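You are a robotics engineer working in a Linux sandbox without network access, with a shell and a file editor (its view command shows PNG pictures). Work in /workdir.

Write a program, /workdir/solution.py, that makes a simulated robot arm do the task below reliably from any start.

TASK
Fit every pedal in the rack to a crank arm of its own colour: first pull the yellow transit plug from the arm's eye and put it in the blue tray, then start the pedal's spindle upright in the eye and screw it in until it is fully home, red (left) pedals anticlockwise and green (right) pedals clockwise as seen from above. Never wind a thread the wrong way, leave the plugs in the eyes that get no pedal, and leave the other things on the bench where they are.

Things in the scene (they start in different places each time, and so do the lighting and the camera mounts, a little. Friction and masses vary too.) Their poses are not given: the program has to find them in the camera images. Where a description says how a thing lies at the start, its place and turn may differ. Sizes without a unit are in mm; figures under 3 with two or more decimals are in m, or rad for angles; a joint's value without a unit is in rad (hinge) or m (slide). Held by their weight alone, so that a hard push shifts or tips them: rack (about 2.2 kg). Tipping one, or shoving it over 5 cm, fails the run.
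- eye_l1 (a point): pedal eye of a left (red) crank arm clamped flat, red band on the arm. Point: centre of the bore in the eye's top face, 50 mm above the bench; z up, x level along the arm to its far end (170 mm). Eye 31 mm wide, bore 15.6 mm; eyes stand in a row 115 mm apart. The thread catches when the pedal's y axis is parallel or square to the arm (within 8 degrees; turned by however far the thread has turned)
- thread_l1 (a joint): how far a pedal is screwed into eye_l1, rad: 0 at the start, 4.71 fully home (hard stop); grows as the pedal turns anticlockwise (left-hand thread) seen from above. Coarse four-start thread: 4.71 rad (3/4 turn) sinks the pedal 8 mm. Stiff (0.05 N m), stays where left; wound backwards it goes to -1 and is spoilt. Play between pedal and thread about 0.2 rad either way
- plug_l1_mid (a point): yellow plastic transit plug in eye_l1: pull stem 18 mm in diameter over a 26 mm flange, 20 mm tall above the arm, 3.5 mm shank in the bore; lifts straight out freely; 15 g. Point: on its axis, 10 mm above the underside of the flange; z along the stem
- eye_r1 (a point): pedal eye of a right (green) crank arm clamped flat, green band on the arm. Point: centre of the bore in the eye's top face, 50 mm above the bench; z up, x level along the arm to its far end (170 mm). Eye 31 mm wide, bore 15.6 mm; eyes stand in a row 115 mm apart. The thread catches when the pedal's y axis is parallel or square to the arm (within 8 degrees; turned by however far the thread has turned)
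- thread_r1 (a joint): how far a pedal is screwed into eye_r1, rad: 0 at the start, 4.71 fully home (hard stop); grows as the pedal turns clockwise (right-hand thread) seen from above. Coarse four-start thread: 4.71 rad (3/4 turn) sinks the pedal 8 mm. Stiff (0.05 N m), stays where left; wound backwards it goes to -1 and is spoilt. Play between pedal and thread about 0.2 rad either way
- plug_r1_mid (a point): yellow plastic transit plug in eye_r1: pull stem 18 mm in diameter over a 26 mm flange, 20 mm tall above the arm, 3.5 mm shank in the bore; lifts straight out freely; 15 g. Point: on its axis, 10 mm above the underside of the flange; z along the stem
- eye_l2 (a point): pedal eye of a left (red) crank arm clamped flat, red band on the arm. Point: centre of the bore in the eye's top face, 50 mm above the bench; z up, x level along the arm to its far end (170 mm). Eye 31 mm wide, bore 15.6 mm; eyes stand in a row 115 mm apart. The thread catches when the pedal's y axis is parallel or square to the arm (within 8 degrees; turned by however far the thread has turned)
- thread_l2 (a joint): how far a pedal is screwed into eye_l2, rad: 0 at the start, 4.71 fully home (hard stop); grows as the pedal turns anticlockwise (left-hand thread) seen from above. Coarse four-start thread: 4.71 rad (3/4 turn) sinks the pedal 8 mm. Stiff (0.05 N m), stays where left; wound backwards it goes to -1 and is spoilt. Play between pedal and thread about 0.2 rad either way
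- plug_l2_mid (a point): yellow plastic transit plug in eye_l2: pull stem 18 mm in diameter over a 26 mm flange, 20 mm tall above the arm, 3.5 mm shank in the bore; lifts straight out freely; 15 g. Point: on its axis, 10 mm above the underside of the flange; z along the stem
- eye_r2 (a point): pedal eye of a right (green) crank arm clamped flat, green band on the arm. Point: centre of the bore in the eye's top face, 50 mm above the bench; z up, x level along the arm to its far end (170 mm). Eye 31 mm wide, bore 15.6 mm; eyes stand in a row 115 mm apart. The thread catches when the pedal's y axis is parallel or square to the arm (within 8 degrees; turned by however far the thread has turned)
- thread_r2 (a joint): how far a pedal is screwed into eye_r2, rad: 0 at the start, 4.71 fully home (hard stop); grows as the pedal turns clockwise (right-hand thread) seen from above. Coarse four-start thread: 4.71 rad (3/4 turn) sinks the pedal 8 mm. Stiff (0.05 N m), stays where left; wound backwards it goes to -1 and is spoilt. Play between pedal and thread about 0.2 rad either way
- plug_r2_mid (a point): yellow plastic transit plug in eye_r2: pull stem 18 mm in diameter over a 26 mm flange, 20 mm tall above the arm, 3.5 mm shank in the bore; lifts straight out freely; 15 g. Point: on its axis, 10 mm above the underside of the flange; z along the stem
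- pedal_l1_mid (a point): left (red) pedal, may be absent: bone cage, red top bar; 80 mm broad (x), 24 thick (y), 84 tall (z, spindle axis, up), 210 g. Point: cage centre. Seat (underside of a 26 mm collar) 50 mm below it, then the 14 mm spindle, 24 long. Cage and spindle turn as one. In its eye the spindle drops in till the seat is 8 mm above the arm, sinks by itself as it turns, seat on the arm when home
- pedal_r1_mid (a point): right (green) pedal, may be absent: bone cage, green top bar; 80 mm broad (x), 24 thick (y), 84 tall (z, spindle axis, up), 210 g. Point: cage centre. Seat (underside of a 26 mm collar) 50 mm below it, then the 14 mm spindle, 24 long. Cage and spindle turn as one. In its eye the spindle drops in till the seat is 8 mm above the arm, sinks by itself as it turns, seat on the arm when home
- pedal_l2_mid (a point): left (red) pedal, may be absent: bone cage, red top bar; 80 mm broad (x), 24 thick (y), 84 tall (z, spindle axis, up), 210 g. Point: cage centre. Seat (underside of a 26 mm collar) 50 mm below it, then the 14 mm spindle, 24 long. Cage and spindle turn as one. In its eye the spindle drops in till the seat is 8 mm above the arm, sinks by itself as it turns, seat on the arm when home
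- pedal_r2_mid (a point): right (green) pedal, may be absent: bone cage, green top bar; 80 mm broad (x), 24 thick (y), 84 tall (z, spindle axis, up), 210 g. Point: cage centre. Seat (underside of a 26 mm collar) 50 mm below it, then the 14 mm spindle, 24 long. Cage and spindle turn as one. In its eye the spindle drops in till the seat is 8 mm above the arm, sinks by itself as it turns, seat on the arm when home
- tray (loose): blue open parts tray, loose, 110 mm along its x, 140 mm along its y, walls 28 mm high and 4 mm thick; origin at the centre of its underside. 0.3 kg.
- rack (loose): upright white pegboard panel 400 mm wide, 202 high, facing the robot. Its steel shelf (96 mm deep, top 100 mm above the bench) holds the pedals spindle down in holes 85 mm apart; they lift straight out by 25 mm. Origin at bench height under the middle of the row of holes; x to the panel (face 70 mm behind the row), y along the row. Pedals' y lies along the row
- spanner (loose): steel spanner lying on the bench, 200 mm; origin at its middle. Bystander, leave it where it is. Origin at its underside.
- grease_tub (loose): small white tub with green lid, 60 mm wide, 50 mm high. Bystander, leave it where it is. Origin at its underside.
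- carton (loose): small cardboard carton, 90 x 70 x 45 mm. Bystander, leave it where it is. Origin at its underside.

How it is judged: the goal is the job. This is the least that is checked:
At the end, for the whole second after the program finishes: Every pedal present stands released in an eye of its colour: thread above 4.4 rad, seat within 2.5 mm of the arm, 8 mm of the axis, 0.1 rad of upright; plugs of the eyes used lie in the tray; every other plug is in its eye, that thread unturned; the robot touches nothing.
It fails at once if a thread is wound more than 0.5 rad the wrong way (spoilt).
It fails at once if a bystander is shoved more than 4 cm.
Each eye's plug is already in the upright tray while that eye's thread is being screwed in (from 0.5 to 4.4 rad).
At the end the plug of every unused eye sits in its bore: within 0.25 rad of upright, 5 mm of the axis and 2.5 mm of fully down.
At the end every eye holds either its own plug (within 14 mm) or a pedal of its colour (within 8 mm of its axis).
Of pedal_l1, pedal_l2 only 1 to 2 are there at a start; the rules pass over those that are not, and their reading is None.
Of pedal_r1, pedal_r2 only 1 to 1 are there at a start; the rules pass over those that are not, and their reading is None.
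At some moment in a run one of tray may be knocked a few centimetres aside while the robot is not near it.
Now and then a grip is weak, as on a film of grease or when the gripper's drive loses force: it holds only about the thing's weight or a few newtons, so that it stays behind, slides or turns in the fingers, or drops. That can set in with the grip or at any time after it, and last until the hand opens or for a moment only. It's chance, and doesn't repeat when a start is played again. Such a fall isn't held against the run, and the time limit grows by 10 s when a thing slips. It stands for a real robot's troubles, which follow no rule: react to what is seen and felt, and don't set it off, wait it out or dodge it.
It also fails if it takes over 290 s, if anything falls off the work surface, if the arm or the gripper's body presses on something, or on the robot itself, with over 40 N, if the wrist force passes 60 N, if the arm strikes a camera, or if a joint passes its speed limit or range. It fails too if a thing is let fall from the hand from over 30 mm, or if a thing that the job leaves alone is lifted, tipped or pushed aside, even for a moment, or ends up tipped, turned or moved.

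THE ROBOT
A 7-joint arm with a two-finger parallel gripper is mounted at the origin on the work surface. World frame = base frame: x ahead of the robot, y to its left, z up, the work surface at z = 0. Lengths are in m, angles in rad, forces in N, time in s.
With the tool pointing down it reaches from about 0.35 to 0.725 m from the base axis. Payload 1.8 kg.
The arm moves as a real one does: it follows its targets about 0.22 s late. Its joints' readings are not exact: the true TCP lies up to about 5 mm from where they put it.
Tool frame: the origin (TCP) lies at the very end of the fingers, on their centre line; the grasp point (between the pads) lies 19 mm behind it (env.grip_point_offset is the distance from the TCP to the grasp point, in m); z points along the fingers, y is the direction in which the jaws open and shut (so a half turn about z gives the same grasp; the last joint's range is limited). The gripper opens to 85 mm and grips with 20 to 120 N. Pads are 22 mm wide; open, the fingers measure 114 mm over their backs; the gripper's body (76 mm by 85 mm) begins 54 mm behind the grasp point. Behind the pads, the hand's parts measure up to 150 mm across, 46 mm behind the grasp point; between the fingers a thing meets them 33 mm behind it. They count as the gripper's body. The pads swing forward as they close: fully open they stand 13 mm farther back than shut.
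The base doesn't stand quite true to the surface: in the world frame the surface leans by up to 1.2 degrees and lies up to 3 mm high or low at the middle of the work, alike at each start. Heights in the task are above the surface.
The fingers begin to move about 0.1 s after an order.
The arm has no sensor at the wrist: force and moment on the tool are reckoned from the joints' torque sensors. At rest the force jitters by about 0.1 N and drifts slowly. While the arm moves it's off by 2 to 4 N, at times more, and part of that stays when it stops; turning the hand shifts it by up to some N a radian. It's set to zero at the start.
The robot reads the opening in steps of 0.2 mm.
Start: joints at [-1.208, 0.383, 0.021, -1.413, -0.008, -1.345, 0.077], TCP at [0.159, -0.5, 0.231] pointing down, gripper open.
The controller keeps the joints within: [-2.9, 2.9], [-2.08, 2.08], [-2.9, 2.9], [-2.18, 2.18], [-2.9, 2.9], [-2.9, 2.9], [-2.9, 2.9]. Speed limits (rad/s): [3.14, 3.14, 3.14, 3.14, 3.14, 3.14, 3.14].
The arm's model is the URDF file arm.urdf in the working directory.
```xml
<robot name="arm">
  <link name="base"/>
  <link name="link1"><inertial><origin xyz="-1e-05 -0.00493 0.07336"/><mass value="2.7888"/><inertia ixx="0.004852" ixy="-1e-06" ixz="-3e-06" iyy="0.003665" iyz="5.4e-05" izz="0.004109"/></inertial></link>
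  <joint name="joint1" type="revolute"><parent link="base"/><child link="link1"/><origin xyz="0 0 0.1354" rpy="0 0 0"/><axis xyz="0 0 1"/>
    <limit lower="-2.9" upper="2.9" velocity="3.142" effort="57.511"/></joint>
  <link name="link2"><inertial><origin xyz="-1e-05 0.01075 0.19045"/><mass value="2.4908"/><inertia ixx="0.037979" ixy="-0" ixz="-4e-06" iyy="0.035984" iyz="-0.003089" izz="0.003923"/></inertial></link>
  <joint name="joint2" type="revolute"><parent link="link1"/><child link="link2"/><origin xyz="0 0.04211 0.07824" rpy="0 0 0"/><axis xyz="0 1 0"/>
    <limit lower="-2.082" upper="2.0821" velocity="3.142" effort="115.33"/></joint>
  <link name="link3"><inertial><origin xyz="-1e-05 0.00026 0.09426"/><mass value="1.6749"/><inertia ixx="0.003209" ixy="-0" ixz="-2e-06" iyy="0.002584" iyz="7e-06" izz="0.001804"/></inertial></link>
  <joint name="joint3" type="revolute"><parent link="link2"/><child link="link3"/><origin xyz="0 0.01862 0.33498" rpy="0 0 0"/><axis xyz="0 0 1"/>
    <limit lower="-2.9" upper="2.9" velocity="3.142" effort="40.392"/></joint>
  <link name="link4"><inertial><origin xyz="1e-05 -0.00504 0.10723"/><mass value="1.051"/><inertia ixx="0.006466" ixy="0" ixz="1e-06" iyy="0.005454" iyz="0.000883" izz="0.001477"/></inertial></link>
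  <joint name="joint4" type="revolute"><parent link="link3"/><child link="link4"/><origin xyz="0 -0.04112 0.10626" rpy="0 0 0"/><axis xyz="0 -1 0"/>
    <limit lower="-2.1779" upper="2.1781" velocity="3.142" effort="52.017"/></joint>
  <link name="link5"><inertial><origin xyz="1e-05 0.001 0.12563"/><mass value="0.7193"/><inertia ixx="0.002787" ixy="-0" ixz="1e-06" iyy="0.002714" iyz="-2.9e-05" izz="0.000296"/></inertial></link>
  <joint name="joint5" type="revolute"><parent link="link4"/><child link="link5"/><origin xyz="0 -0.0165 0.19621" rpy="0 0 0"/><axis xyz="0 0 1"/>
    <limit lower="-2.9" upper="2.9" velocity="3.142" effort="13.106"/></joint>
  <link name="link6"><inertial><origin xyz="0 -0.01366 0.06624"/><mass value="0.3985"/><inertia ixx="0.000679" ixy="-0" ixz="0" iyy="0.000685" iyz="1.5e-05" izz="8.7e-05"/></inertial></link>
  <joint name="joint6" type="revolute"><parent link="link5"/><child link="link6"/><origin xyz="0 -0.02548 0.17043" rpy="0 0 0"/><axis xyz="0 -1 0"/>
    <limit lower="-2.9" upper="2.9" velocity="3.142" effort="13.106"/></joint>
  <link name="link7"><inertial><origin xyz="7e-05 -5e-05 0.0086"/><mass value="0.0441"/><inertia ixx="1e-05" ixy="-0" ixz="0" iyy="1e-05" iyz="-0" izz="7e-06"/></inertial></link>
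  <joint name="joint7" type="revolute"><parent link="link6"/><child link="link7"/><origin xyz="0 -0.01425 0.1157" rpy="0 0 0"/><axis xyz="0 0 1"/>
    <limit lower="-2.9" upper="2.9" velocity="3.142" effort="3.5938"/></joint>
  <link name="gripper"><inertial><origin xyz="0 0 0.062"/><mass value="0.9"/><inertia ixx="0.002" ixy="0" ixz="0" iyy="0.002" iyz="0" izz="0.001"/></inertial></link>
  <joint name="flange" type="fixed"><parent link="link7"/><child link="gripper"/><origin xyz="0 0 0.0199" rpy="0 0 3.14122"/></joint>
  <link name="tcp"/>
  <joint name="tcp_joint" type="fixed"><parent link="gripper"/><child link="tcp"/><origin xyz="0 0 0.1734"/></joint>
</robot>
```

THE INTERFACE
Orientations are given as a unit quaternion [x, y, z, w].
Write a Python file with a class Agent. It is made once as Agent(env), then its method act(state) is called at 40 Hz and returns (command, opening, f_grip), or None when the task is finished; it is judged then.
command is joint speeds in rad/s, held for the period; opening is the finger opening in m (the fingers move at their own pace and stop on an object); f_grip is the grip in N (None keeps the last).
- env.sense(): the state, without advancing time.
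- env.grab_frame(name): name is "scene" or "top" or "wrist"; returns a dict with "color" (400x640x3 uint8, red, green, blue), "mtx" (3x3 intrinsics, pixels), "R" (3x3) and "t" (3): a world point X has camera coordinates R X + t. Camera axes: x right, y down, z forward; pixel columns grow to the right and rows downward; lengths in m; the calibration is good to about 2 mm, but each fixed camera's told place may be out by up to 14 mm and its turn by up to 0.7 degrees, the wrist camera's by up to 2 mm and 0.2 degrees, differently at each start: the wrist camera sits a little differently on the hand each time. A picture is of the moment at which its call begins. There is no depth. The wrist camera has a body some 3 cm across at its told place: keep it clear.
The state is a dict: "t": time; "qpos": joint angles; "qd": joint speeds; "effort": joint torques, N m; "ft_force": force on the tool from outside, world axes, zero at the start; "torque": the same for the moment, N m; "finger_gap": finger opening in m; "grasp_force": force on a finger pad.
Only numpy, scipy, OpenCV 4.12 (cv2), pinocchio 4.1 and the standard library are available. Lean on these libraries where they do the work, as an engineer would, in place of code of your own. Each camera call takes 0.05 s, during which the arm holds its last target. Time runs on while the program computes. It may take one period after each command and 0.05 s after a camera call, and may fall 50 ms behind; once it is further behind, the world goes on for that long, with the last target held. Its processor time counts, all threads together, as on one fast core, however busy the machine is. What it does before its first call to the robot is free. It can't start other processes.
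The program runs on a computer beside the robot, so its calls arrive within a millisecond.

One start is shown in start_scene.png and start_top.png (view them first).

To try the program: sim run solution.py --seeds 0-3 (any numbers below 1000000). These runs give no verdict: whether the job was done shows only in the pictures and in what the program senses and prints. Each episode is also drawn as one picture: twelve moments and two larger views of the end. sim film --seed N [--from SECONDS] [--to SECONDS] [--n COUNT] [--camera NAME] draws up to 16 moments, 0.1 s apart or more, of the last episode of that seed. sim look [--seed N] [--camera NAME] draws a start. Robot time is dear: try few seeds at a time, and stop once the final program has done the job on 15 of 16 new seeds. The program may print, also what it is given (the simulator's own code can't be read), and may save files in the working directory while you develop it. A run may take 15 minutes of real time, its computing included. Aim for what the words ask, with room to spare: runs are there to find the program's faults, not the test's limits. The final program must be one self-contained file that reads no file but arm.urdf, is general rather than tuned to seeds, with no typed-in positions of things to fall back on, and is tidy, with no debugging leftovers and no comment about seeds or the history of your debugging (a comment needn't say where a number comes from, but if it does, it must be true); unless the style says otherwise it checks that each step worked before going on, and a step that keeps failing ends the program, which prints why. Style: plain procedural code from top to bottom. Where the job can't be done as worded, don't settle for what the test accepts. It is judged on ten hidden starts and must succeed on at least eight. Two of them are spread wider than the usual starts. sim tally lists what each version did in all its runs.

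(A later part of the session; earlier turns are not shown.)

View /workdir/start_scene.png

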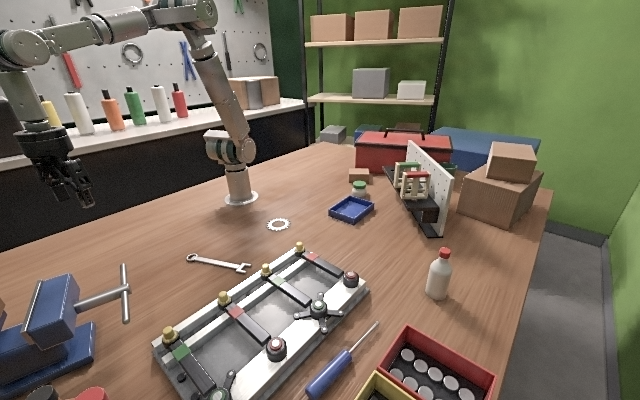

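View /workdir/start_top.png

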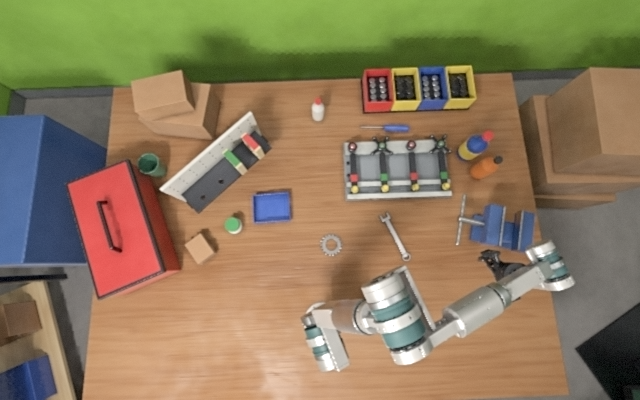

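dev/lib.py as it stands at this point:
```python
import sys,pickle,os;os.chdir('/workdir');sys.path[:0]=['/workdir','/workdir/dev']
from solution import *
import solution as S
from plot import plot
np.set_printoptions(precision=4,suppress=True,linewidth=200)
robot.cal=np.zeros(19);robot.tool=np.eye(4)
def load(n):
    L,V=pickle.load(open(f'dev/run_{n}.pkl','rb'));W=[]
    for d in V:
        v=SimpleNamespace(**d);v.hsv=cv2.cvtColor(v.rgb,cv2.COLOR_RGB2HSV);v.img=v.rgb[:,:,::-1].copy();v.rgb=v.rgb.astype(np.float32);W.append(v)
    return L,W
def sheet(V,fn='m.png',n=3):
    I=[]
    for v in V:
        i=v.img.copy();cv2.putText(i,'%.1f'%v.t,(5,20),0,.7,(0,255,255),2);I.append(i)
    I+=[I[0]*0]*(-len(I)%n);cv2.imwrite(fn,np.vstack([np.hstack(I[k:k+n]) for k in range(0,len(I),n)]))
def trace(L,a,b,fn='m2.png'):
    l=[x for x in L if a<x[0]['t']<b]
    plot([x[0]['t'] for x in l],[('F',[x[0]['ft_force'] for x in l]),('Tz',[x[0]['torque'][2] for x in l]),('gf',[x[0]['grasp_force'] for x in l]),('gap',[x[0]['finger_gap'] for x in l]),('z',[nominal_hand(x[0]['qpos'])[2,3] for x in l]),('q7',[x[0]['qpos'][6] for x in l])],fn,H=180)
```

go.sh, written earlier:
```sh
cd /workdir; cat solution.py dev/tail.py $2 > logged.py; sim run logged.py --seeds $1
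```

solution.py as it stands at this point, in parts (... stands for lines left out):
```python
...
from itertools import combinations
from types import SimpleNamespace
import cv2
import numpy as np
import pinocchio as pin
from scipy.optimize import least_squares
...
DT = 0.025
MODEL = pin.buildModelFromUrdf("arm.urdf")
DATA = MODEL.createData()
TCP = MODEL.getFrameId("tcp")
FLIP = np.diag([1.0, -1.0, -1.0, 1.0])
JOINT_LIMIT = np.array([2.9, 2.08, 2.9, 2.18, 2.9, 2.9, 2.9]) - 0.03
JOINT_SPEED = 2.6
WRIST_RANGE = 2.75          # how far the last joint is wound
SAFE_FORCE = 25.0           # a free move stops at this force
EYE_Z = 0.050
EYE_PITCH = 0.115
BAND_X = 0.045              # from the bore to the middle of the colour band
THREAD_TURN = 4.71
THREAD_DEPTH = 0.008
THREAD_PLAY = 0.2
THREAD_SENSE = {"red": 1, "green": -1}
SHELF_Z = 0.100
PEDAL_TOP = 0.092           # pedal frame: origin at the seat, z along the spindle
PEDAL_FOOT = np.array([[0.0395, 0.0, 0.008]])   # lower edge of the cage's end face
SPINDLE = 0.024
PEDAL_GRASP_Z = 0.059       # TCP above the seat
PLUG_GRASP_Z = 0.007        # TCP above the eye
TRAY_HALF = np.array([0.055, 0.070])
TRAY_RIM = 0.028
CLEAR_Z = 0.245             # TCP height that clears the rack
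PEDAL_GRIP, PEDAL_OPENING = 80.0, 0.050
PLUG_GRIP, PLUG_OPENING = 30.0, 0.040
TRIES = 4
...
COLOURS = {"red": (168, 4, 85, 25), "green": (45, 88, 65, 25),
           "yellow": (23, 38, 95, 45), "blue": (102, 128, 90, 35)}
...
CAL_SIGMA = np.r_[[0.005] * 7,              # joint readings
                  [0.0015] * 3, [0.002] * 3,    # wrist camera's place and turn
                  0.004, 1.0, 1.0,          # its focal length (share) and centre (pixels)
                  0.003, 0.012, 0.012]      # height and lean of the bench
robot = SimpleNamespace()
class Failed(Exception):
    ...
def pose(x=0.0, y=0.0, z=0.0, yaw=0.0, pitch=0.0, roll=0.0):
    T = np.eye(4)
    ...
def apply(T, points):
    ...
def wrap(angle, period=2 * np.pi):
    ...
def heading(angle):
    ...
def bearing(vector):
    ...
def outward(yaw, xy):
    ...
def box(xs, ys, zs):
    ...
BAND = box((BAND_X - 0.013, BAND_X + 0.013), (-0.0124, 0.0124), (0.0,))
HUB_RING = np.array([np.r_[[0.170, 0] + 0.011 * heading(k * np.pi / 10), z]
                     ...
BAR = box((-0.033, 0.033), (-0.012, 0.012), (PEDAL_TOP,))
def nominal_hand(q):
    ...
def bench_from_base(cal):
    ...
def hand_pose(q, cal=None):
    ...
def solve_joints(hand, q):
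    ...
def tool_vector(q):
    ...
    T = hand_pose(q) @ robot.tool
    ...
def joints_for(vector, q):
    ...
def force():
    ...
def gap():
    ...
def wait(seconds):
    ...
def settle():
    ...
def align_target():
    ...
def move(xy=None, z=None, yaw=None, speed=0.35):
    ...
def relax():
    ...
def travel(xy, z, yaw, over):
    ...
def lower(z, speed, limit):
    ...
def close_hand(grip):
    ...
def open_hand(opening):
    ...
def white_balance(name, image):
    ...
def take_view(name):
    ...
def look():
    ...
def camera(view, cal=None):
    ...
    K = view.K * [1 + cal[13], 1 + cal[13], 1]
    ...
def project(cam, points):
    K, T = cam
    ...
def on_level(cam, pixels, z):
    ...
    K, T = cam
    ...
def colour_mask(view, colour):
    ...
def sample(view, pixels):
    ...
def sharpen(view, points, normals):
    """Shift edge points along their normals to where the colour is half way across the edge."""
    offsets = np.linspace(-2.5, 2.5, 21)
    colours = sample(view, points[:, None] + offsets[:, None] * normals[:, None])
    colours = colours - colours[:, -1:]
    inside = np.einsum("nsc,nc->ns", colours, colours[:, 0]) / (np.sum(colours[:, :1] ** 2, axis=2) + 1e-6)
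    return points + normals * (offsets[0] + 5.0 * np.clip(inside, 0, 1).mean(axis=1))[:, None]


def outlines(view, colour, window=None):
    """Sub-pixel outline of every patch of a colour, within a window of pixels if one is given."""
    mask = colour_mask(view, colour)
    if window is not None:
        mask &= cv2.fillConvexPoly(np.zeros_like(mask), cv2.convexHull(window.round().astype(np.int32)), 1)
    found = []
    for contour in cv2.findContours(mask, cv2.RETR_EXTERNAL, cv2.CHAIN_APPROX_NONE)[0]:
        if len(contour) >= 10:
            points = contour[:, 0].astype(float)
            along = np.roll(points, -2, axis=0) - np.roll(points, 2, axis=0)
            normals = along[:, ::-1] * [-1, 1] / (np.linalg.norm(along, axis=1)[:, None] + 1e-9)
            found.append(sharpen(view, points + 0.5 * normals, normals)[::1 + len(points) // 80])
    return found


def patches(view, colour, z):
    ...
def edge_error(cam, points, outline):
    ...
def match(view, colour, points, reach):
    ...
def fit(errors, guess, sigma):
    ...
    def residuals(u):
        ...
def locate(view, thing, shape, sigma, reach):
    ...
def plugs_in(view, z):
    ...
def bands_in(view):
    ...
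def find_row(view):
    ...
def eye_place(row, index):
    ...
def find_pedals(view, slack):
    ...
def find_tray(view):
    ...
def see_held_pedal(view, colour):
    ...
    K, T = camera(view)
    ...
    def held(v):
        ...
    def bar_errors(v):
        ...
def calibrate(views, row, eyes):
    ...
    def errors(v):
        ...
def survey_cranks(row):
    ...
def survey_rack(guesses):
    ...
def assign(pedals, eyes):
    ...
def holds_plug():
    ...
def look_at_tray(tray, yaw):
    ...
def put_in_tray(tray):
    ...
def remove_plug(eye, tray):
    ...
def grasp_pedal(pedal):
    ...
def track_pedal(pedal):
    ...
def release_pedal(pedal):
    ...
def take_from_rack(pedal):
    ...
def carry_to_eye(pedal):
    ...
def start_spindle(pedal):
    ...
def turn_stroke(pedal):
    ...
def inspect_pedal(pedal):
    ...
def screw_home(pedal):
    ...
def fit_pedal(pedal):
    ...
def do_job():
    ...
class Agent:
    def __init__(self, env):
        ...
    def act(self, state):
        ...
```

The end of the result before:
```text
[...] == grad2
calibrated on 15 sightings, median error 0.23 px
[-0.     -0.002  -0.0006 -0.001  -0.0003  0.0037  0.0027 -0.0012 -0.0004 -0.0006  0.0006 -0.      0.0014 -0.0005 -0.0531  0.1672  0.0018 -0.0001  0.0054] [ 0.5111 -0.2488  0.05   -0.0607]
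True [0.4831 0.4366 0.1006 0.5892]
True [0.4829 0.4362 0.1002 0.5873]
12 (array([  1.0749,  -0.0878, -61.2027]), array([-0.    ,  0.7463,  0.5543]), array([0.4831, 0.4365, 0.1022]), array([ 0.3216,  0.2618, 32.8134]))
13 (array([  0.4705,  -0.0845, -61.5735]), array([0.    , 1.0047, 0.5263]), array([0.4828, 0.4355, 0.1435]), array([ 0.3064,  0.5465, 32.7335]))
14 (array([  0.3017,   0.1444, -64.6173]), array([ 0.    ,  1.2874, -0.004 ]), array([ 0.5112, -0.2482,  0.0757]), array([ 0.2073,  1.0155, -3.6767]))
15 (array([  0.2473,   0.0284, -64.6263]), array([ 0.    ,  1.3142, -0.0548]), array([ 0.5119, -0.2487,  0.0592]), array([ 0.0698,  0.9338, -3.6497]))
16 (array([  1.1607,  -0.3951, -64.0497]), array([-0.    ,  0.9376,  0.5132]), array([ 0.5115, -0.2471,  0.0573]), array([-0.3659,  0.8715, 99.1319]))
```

```bash
cd /workdir; python3 - <<'E'
exec(open('/workdir/dev/ed.py').read())
between('    colours = sample(view, points[:, None]','def outlines','''    for _ in range(2):
        colours = sample(view, points[:, None] + offsets[:, None] * normals[:, None])
        colours = colours - colours[:, -1:]
        inside = np.sum(colours * colours[:, :1], axis=2) / (np.sum(colours[:, :1] ** 2, axis=2) + 1e-6)
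        points = points + normals * (offsets[0] + 5.0 * np.clip(inside, 0, 1).mean(axis=1))[:, None]
    return points


''')
save()
E
bash dev/go.sh 0-1
```

```text
seed 0: ran (161.49 s, 0.27 s of it while the program computed)
  peaks (forces smoothed over 0.04 s; joint_speed as a share of its limit): {'wrist_N': 11.93, 'joint_speed': 0.79}
  printed:
    8.4 calibrated on 16 sightings, median error 0.18 px
    13.5 pedals in the rack: red, green
    17.0    locate red True [ 0.5 -0.  -0.1  0. ] [ 512.4 -249.5   49.9  -58.5]
    25.5 plug of a red eye is in the tray
    27.2    locate green True [ 1.   0.5 -0.   0.1] [ 519.7 -134.2   50.   -58.5]
    35.4 plug of a green eye is in the tray
    38.0    locate red True [-0.4  0.6  0.1  9.5] [482.2 436.7 100.1 587.6]
    40.2    held (array([  0. ,  -0.4, -57.7,   0. ,  -0. ,  -0. ]), 'seat', array([482.3, 437.6, 101.8]))
    41.1    held (array([ -0.1,  -0.3, -57.9,   0. ,  -0. ,  -0.3]), 'seat', array([481.9, 437.5, 134.6]))
    45.0    held (array([  2.2,  -0.5, -56.8,   0. ,  -1. ,  -0.1]), 'seat', array([ 515.8, -249.6,   91. ]))
    48.8    held (array([  0. ,  -0.5, -57.4,   0. ,   0. ,  -0.1]), 'seat', array([ 511.6, -249.5,   57.7]))
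    55.2    locate red True [   0.3   -0.1    0.8 -132.2] [ 512.8 -249.6   54.8 -898.4]
    55.2 red pedal turned 2.30 rad, seat 4.9 mm above the arm
    57.3    held (array([  0.3,  -0.1, -58.3,   0. ,   0.1,  -0.1]), 'seat', array([ 513.9, -249.9,   55.9]))
    66.1    locate red True [ 0.   0.2 -0.9 -3.4] [ 512.5 -249.3   51.1 -760.6]
    66.1 red pedal turned 5.58 rad, seat 1.1 mm above the arm
    68.1    held (array([  0.1,  -0.3, -59. ,   0. ,   0.1,  -0.2]), 'seat', array([ 513.2, -249.3,   51.4]))
    81.4    locate red True [-0.4 -0.1 -0.3  2.2] [ 512.1 -249.6   51.2 -756. ]
    81.4 red pedal turned 8.73 rad, seat 1.3 mm above the arm
    83.4    held (array([ -0.5,  -0.2, -59.2,   0. ,   0.2,  -0.3]), 'seat', array([ 512.5, -249.1,   51.3]))
    96.7    locate red True [-0.9 -0.6  1.9  1.3] [ 511.5 -250.1   53.7 -762.8]
    96.7 red pedal turned 11.87 rad, seat 3.8 mm above the arm
    98.7    held (array([  1.9,  -0.1, -58.3,   0. ,  -0.9,  -0. ]), 'seat', array([ 513.9, -251. ,   53.8]))
    112.0    locate red True [ 0.1 -0.8 -1.6  5.1] [ 512.6 -250.3   51.  -754.6]
    112.0 red pedal turned 15.02 rad, seat 1.0 mm above the arm
    114.0    held (array([ -0.6,  -0.3, -59. ,   0. ,   0.4,  -0.3]), 'seat', array([ 512.8, -249.8,   51.1]))
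    127.4    locate red True [-0.8  0.7  1.7 -5.2] [ 511.7 -248.8   54.7 -768.9]
    127.4 red pedal turned 18.15 rad, seat 4.8 mm above the arm
    129.4    held (array([  1. ,  -0.2, -59.4,   0. ,  -0.8,  -0.1]), 'seat', array([ 513.4, -248.9,   53.9]))
    142.7    locate red True [-0.5 -1.   0.2 -4.6] [ 511.9 -250.6   52.  -761. ]
    142.7 red pedal turned 21.30 rad, seat 2.0 mm above the arm
    144.7    held (array([ -0.5,  -0.4, -59.2,   0. ,   0.3,  -0.3]), 'seat', array([ 512.3, -250. ,   51.3]))
    158.1    locate red True [-1.6 -0.5  1.5 -1.1] [ 510.8 -250.    54.5 -763.2]
    158.1 red pedal turned 24.45 rad, seat 4.5 mm above the arm
    160.1    held (array([  2.1,  -0.2, -58.2,   0. ,  -1.1,  -0.1]), 'seat', array([ 513. , -251.4,   54.7]))
    160.1 giving up: the red pedal does not screw home
    160.1 dev/run_7f42.pkl [ 0.     -0.0021  0.0005  0.0022 -0.0014  0.0029  0.0021 -0.0009 -0.0009 -0.0005  0.0004 -0.0002  0.0005 -0.0003 -0.0376  0.0873  0.0011 -0.0074  0.0074]
seed 1: ran (82.16 s, 0.21 s of it while the program computed)
  peaks (forces smoothed over 0.04 s; joint_speed as a share of its limit): {'wrist_N': 13.07, 'joint_speed': 0.78}
  printed:
    8.5 calibrated on 15 sightings, median error 0.22 px
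    13.5 pedals in the rack: red, green
    17.0    locate red True [ 0.  -0.2 -0.  -0.1] [ 496.3 -310.2   50.    71.3]
    25.4 plug of a red eye is in the tray
    27.6    locate green True [ 0.8  0.5 -0.1  0. ] [480.6 -80.1  49.9  71.4]
    36.2 plug of a green eye is in the tray
    38.8    locate red True [-0.5  0.2 -0.3 21.2] [536.8 332.7  99.7 744.1]
    41.0    held (array([  0.2,  -0.1, -58.6,   0. ,  -0.2,  -0.1]), 'seat', array([537. , 333.7, 100.4]))
    41.2    WEAK 11.9 23.8
    41.3    weak ends 84.0 22.8
    42.0    held (array([  1.5,   0.1, -61.8,   0. ,  -0.7,  -0. ]), 'seat', array([538.1, 334.4, 132.3]))
    45.8    held (array([  1.6,   0.1, -61.8,  -0. ,  -0.8,   0.2]), 'seat', array([ 497.6, -310. ,   90.1]))
    49.1    held (array([  1.5,   0.1, -61.8,  -0. ,  -0.7,   0. ]), 'seat', array([ 497. , -309.7,   59.1]))
    55.4    locate red True [  0.2   0.6   0.2 -75.1] [ 496.4 -309.6   56.  -944.3]
    55.4 red pedal turned 2.13 rad, seat 6.1 mm above the arm
    57.4    held (array([ -0.4,  -0. , -61. ,   0. ,  -0.2,   0.1]), 'seat', array([ 496.8, -309.6,   54.4]))
    65.4    locate red True [-0.1 -0.   1.  30.4] [ 496.1 -310.2   51.1 -822.5]
    65.4 red pedal turned 5.39 rad, seat 1.1 mm above the arm
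    67.4    held (array([ -0.5,  -0. , -62.1,   0. ,  -0.4,   0. ]), 'seat', array([ 496.1, -310.1,   48.4]))
    80.8    locate red False [0. 0. 0. 0.] [ 496.3 -310.2   51.2 -871. ]
    80.8 giving up: the red pedal cannot be seen in its eye
    80.8 dev/run_a6d8.pkl [ 0.     -0.0021 -0.      0.0011 -0.0003  0.0017  0.0034  0.0005 -0.0006 -0.0005  0.0004 -0.0003  0.0009  0.0002 -0.4306  0.1289  0.0011 -0.0089  0.0051]
seed 0 drawn, picture: /workdir/pics/film_5_0.png
seed 1 drawn, picture: /workdir/pics/film_5_1.png
2 run
```

```bash
cd /workdir; python3 -c "
import sys;sys.path.append('dev');from lib import *
L,V=load('7f42');trace(L,44,82)
L,V=load('a6d8');trace(L,44,82,'m3.png');sheet(V[-9:])
cv2.imwrite('m2.png',np.vstack([cv2.imread('m2.png'),cv2.imread('m3.png')]))"
```

View /workdir/m2.png

View /workdir/m.png

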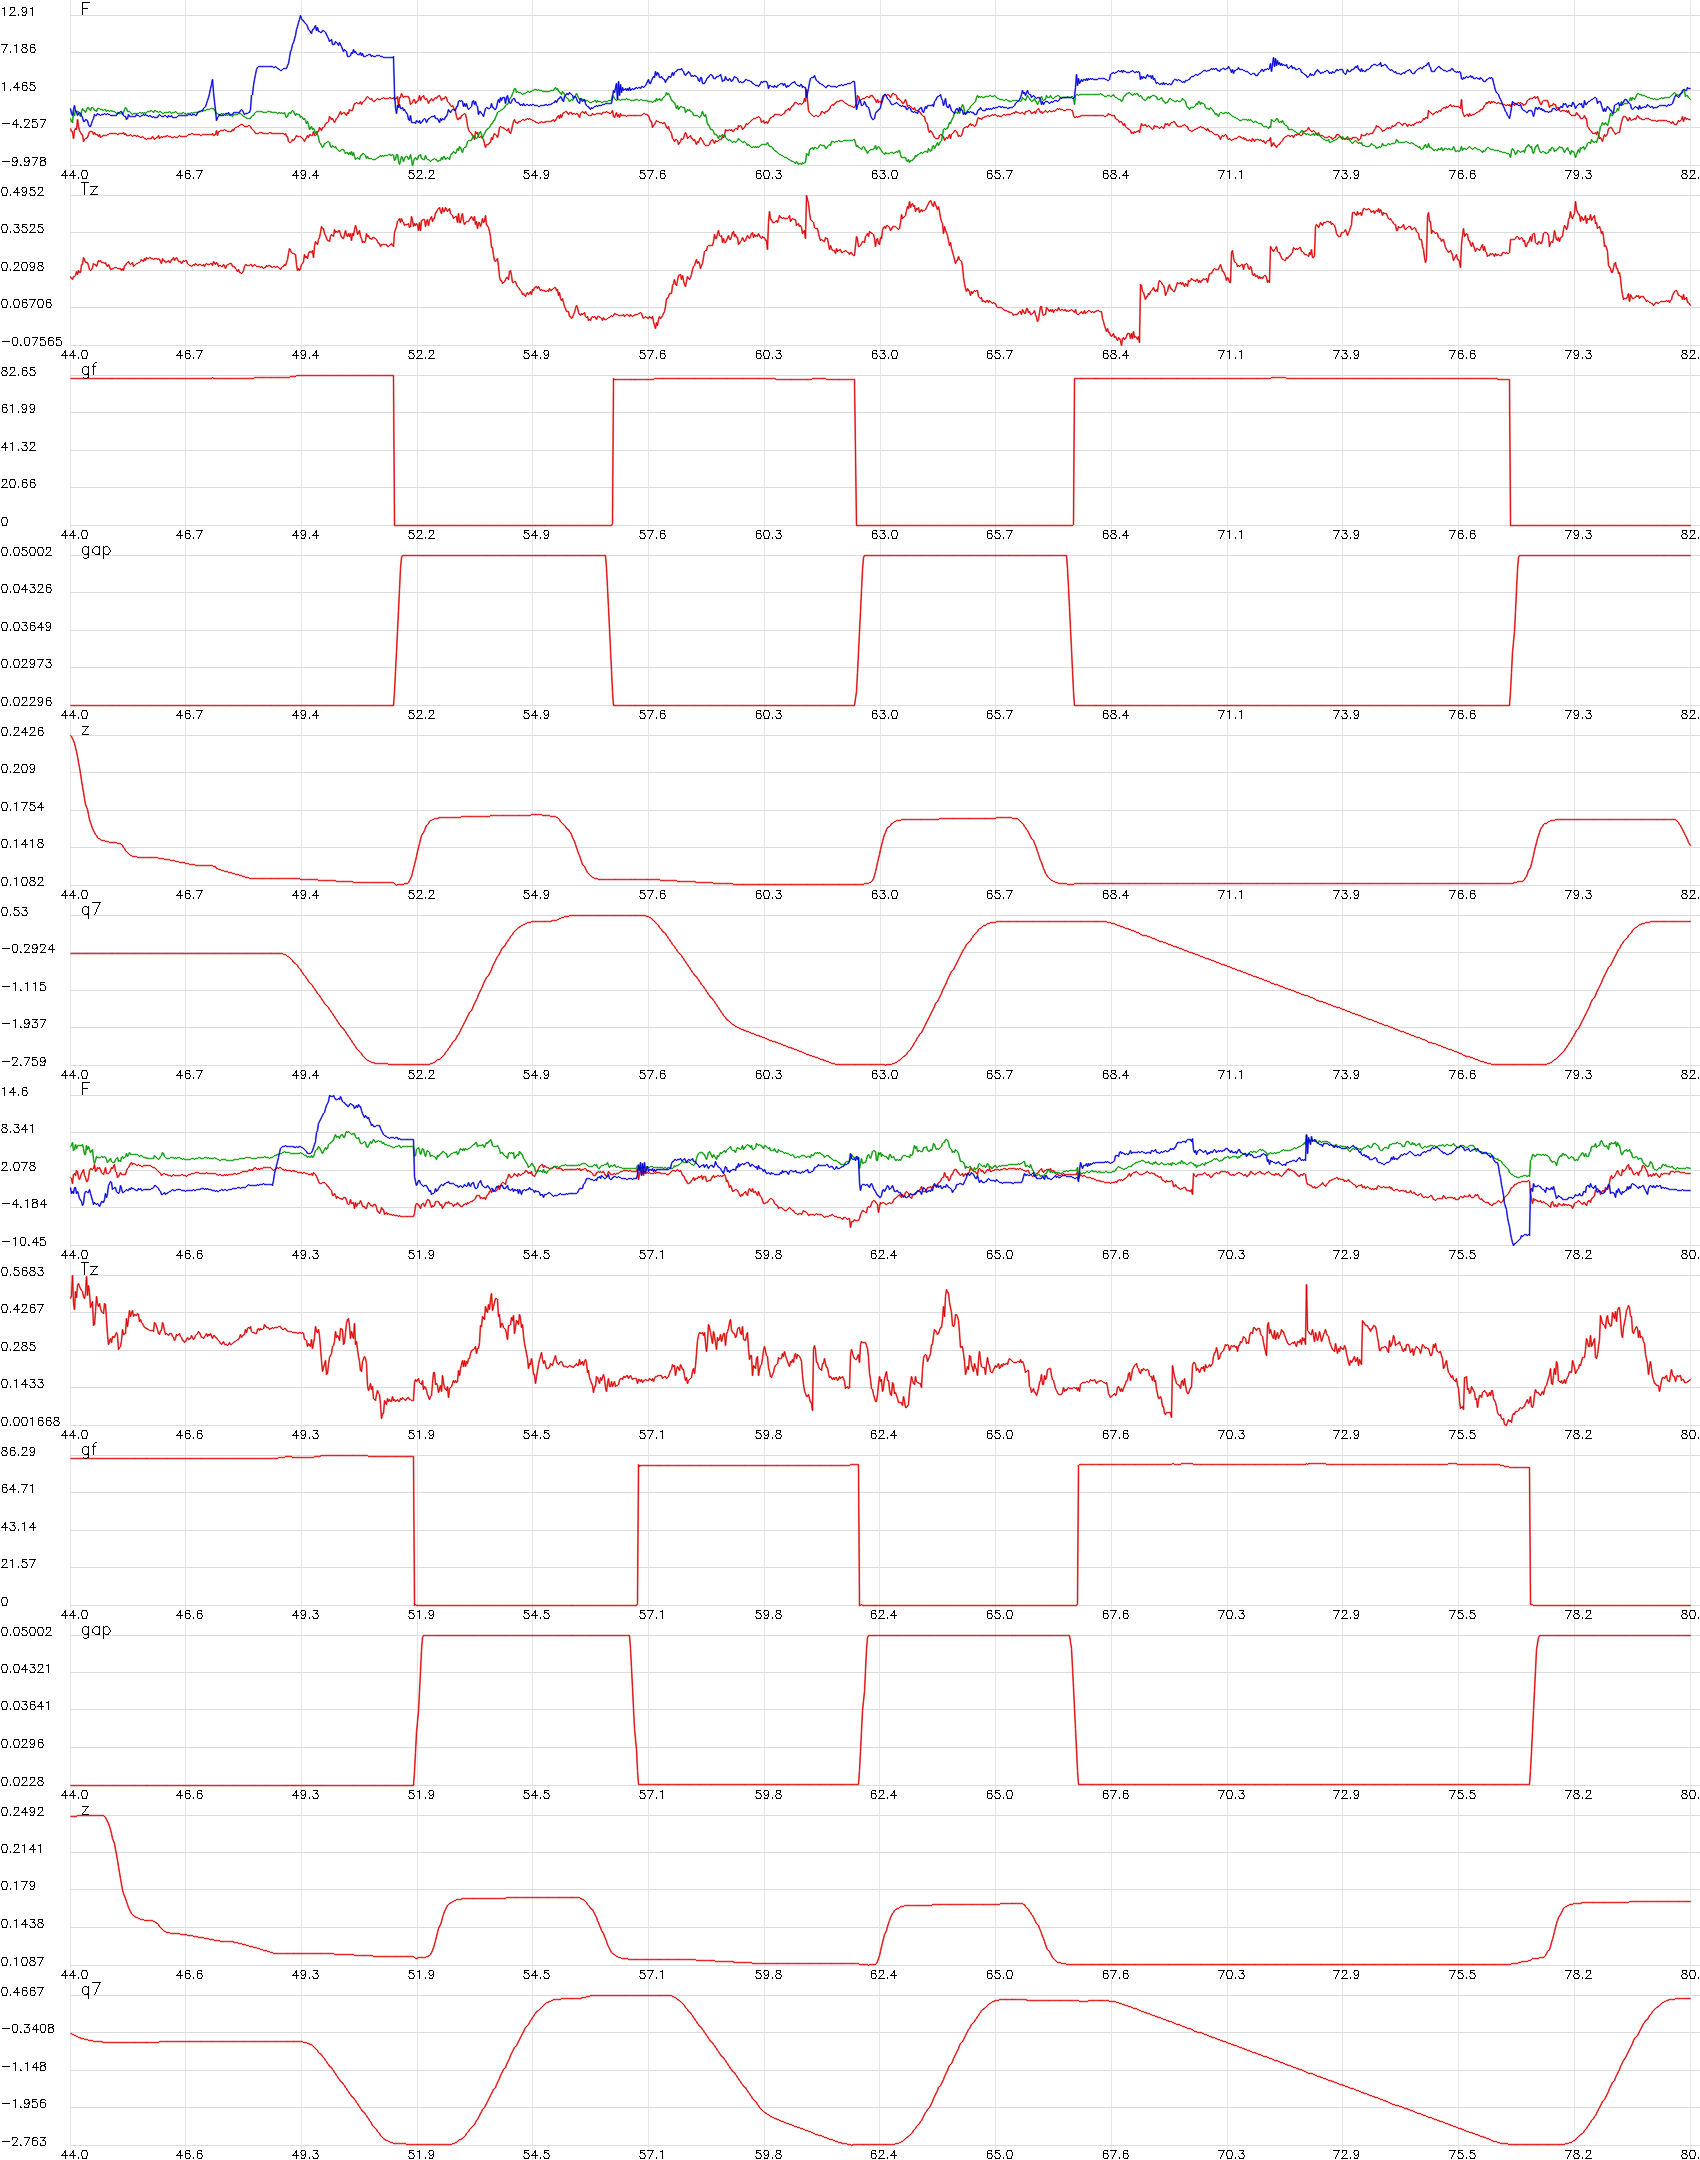

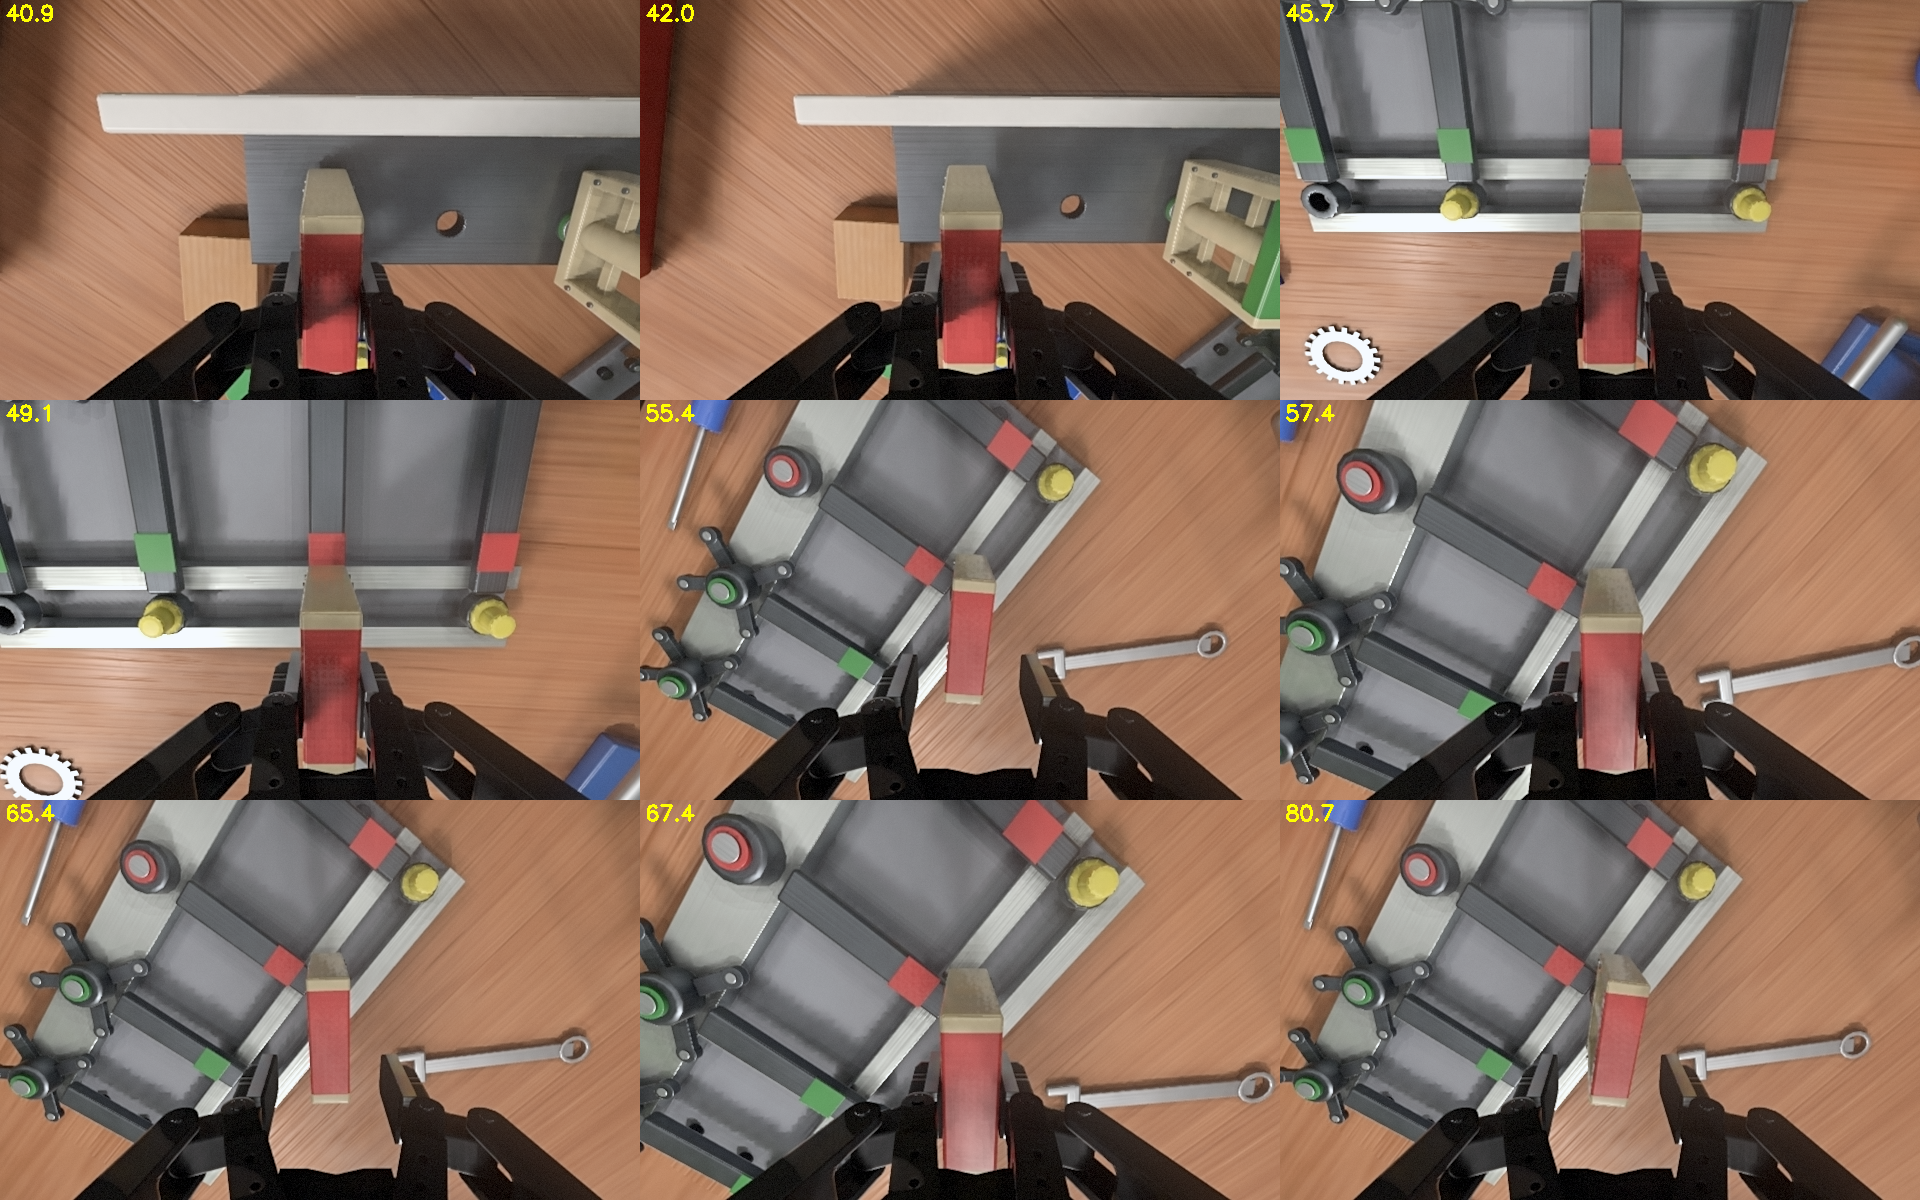

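```bash
cd /workdir; cat > dev/t6.py <<'E'
from lib import *
O=[]
for n,segs in (('7f42',[(48.8,51.5,0),(57.3,62.1,2.30),(68.1,71.8,5.58)]),('a6d8',[(49.1,51.7,0),(57.4,61.7,2.13),(67.4,71,5.39)])):
    L,V=load(n);X=[];Y=[]
    for a,b,t0 in segs:
        l=[x[0] for x in L if a<x[0]['t']<b]
        for s in l: X.append(t0+l[0]['qpos'][6]-s['qpos'][6]);Y.append([s['torque'][2],-s['effort'][6],s['ft_force'][2],nominal_hand(s['qpos'])[2,3]*1e3])
    Y=np.array(Y);plot(X,[('Tz',Y[:,0]),('-e7',Y[:,1]),('Fz',Y[:,2]),('z',Y[:,3])],'m.png',H=200);O.append(cv2.imread('m.png'))
cv2.imwrite('m.png',np.vstack(O))
E
python3 dev/t6.py
```

View /workdir/m.png

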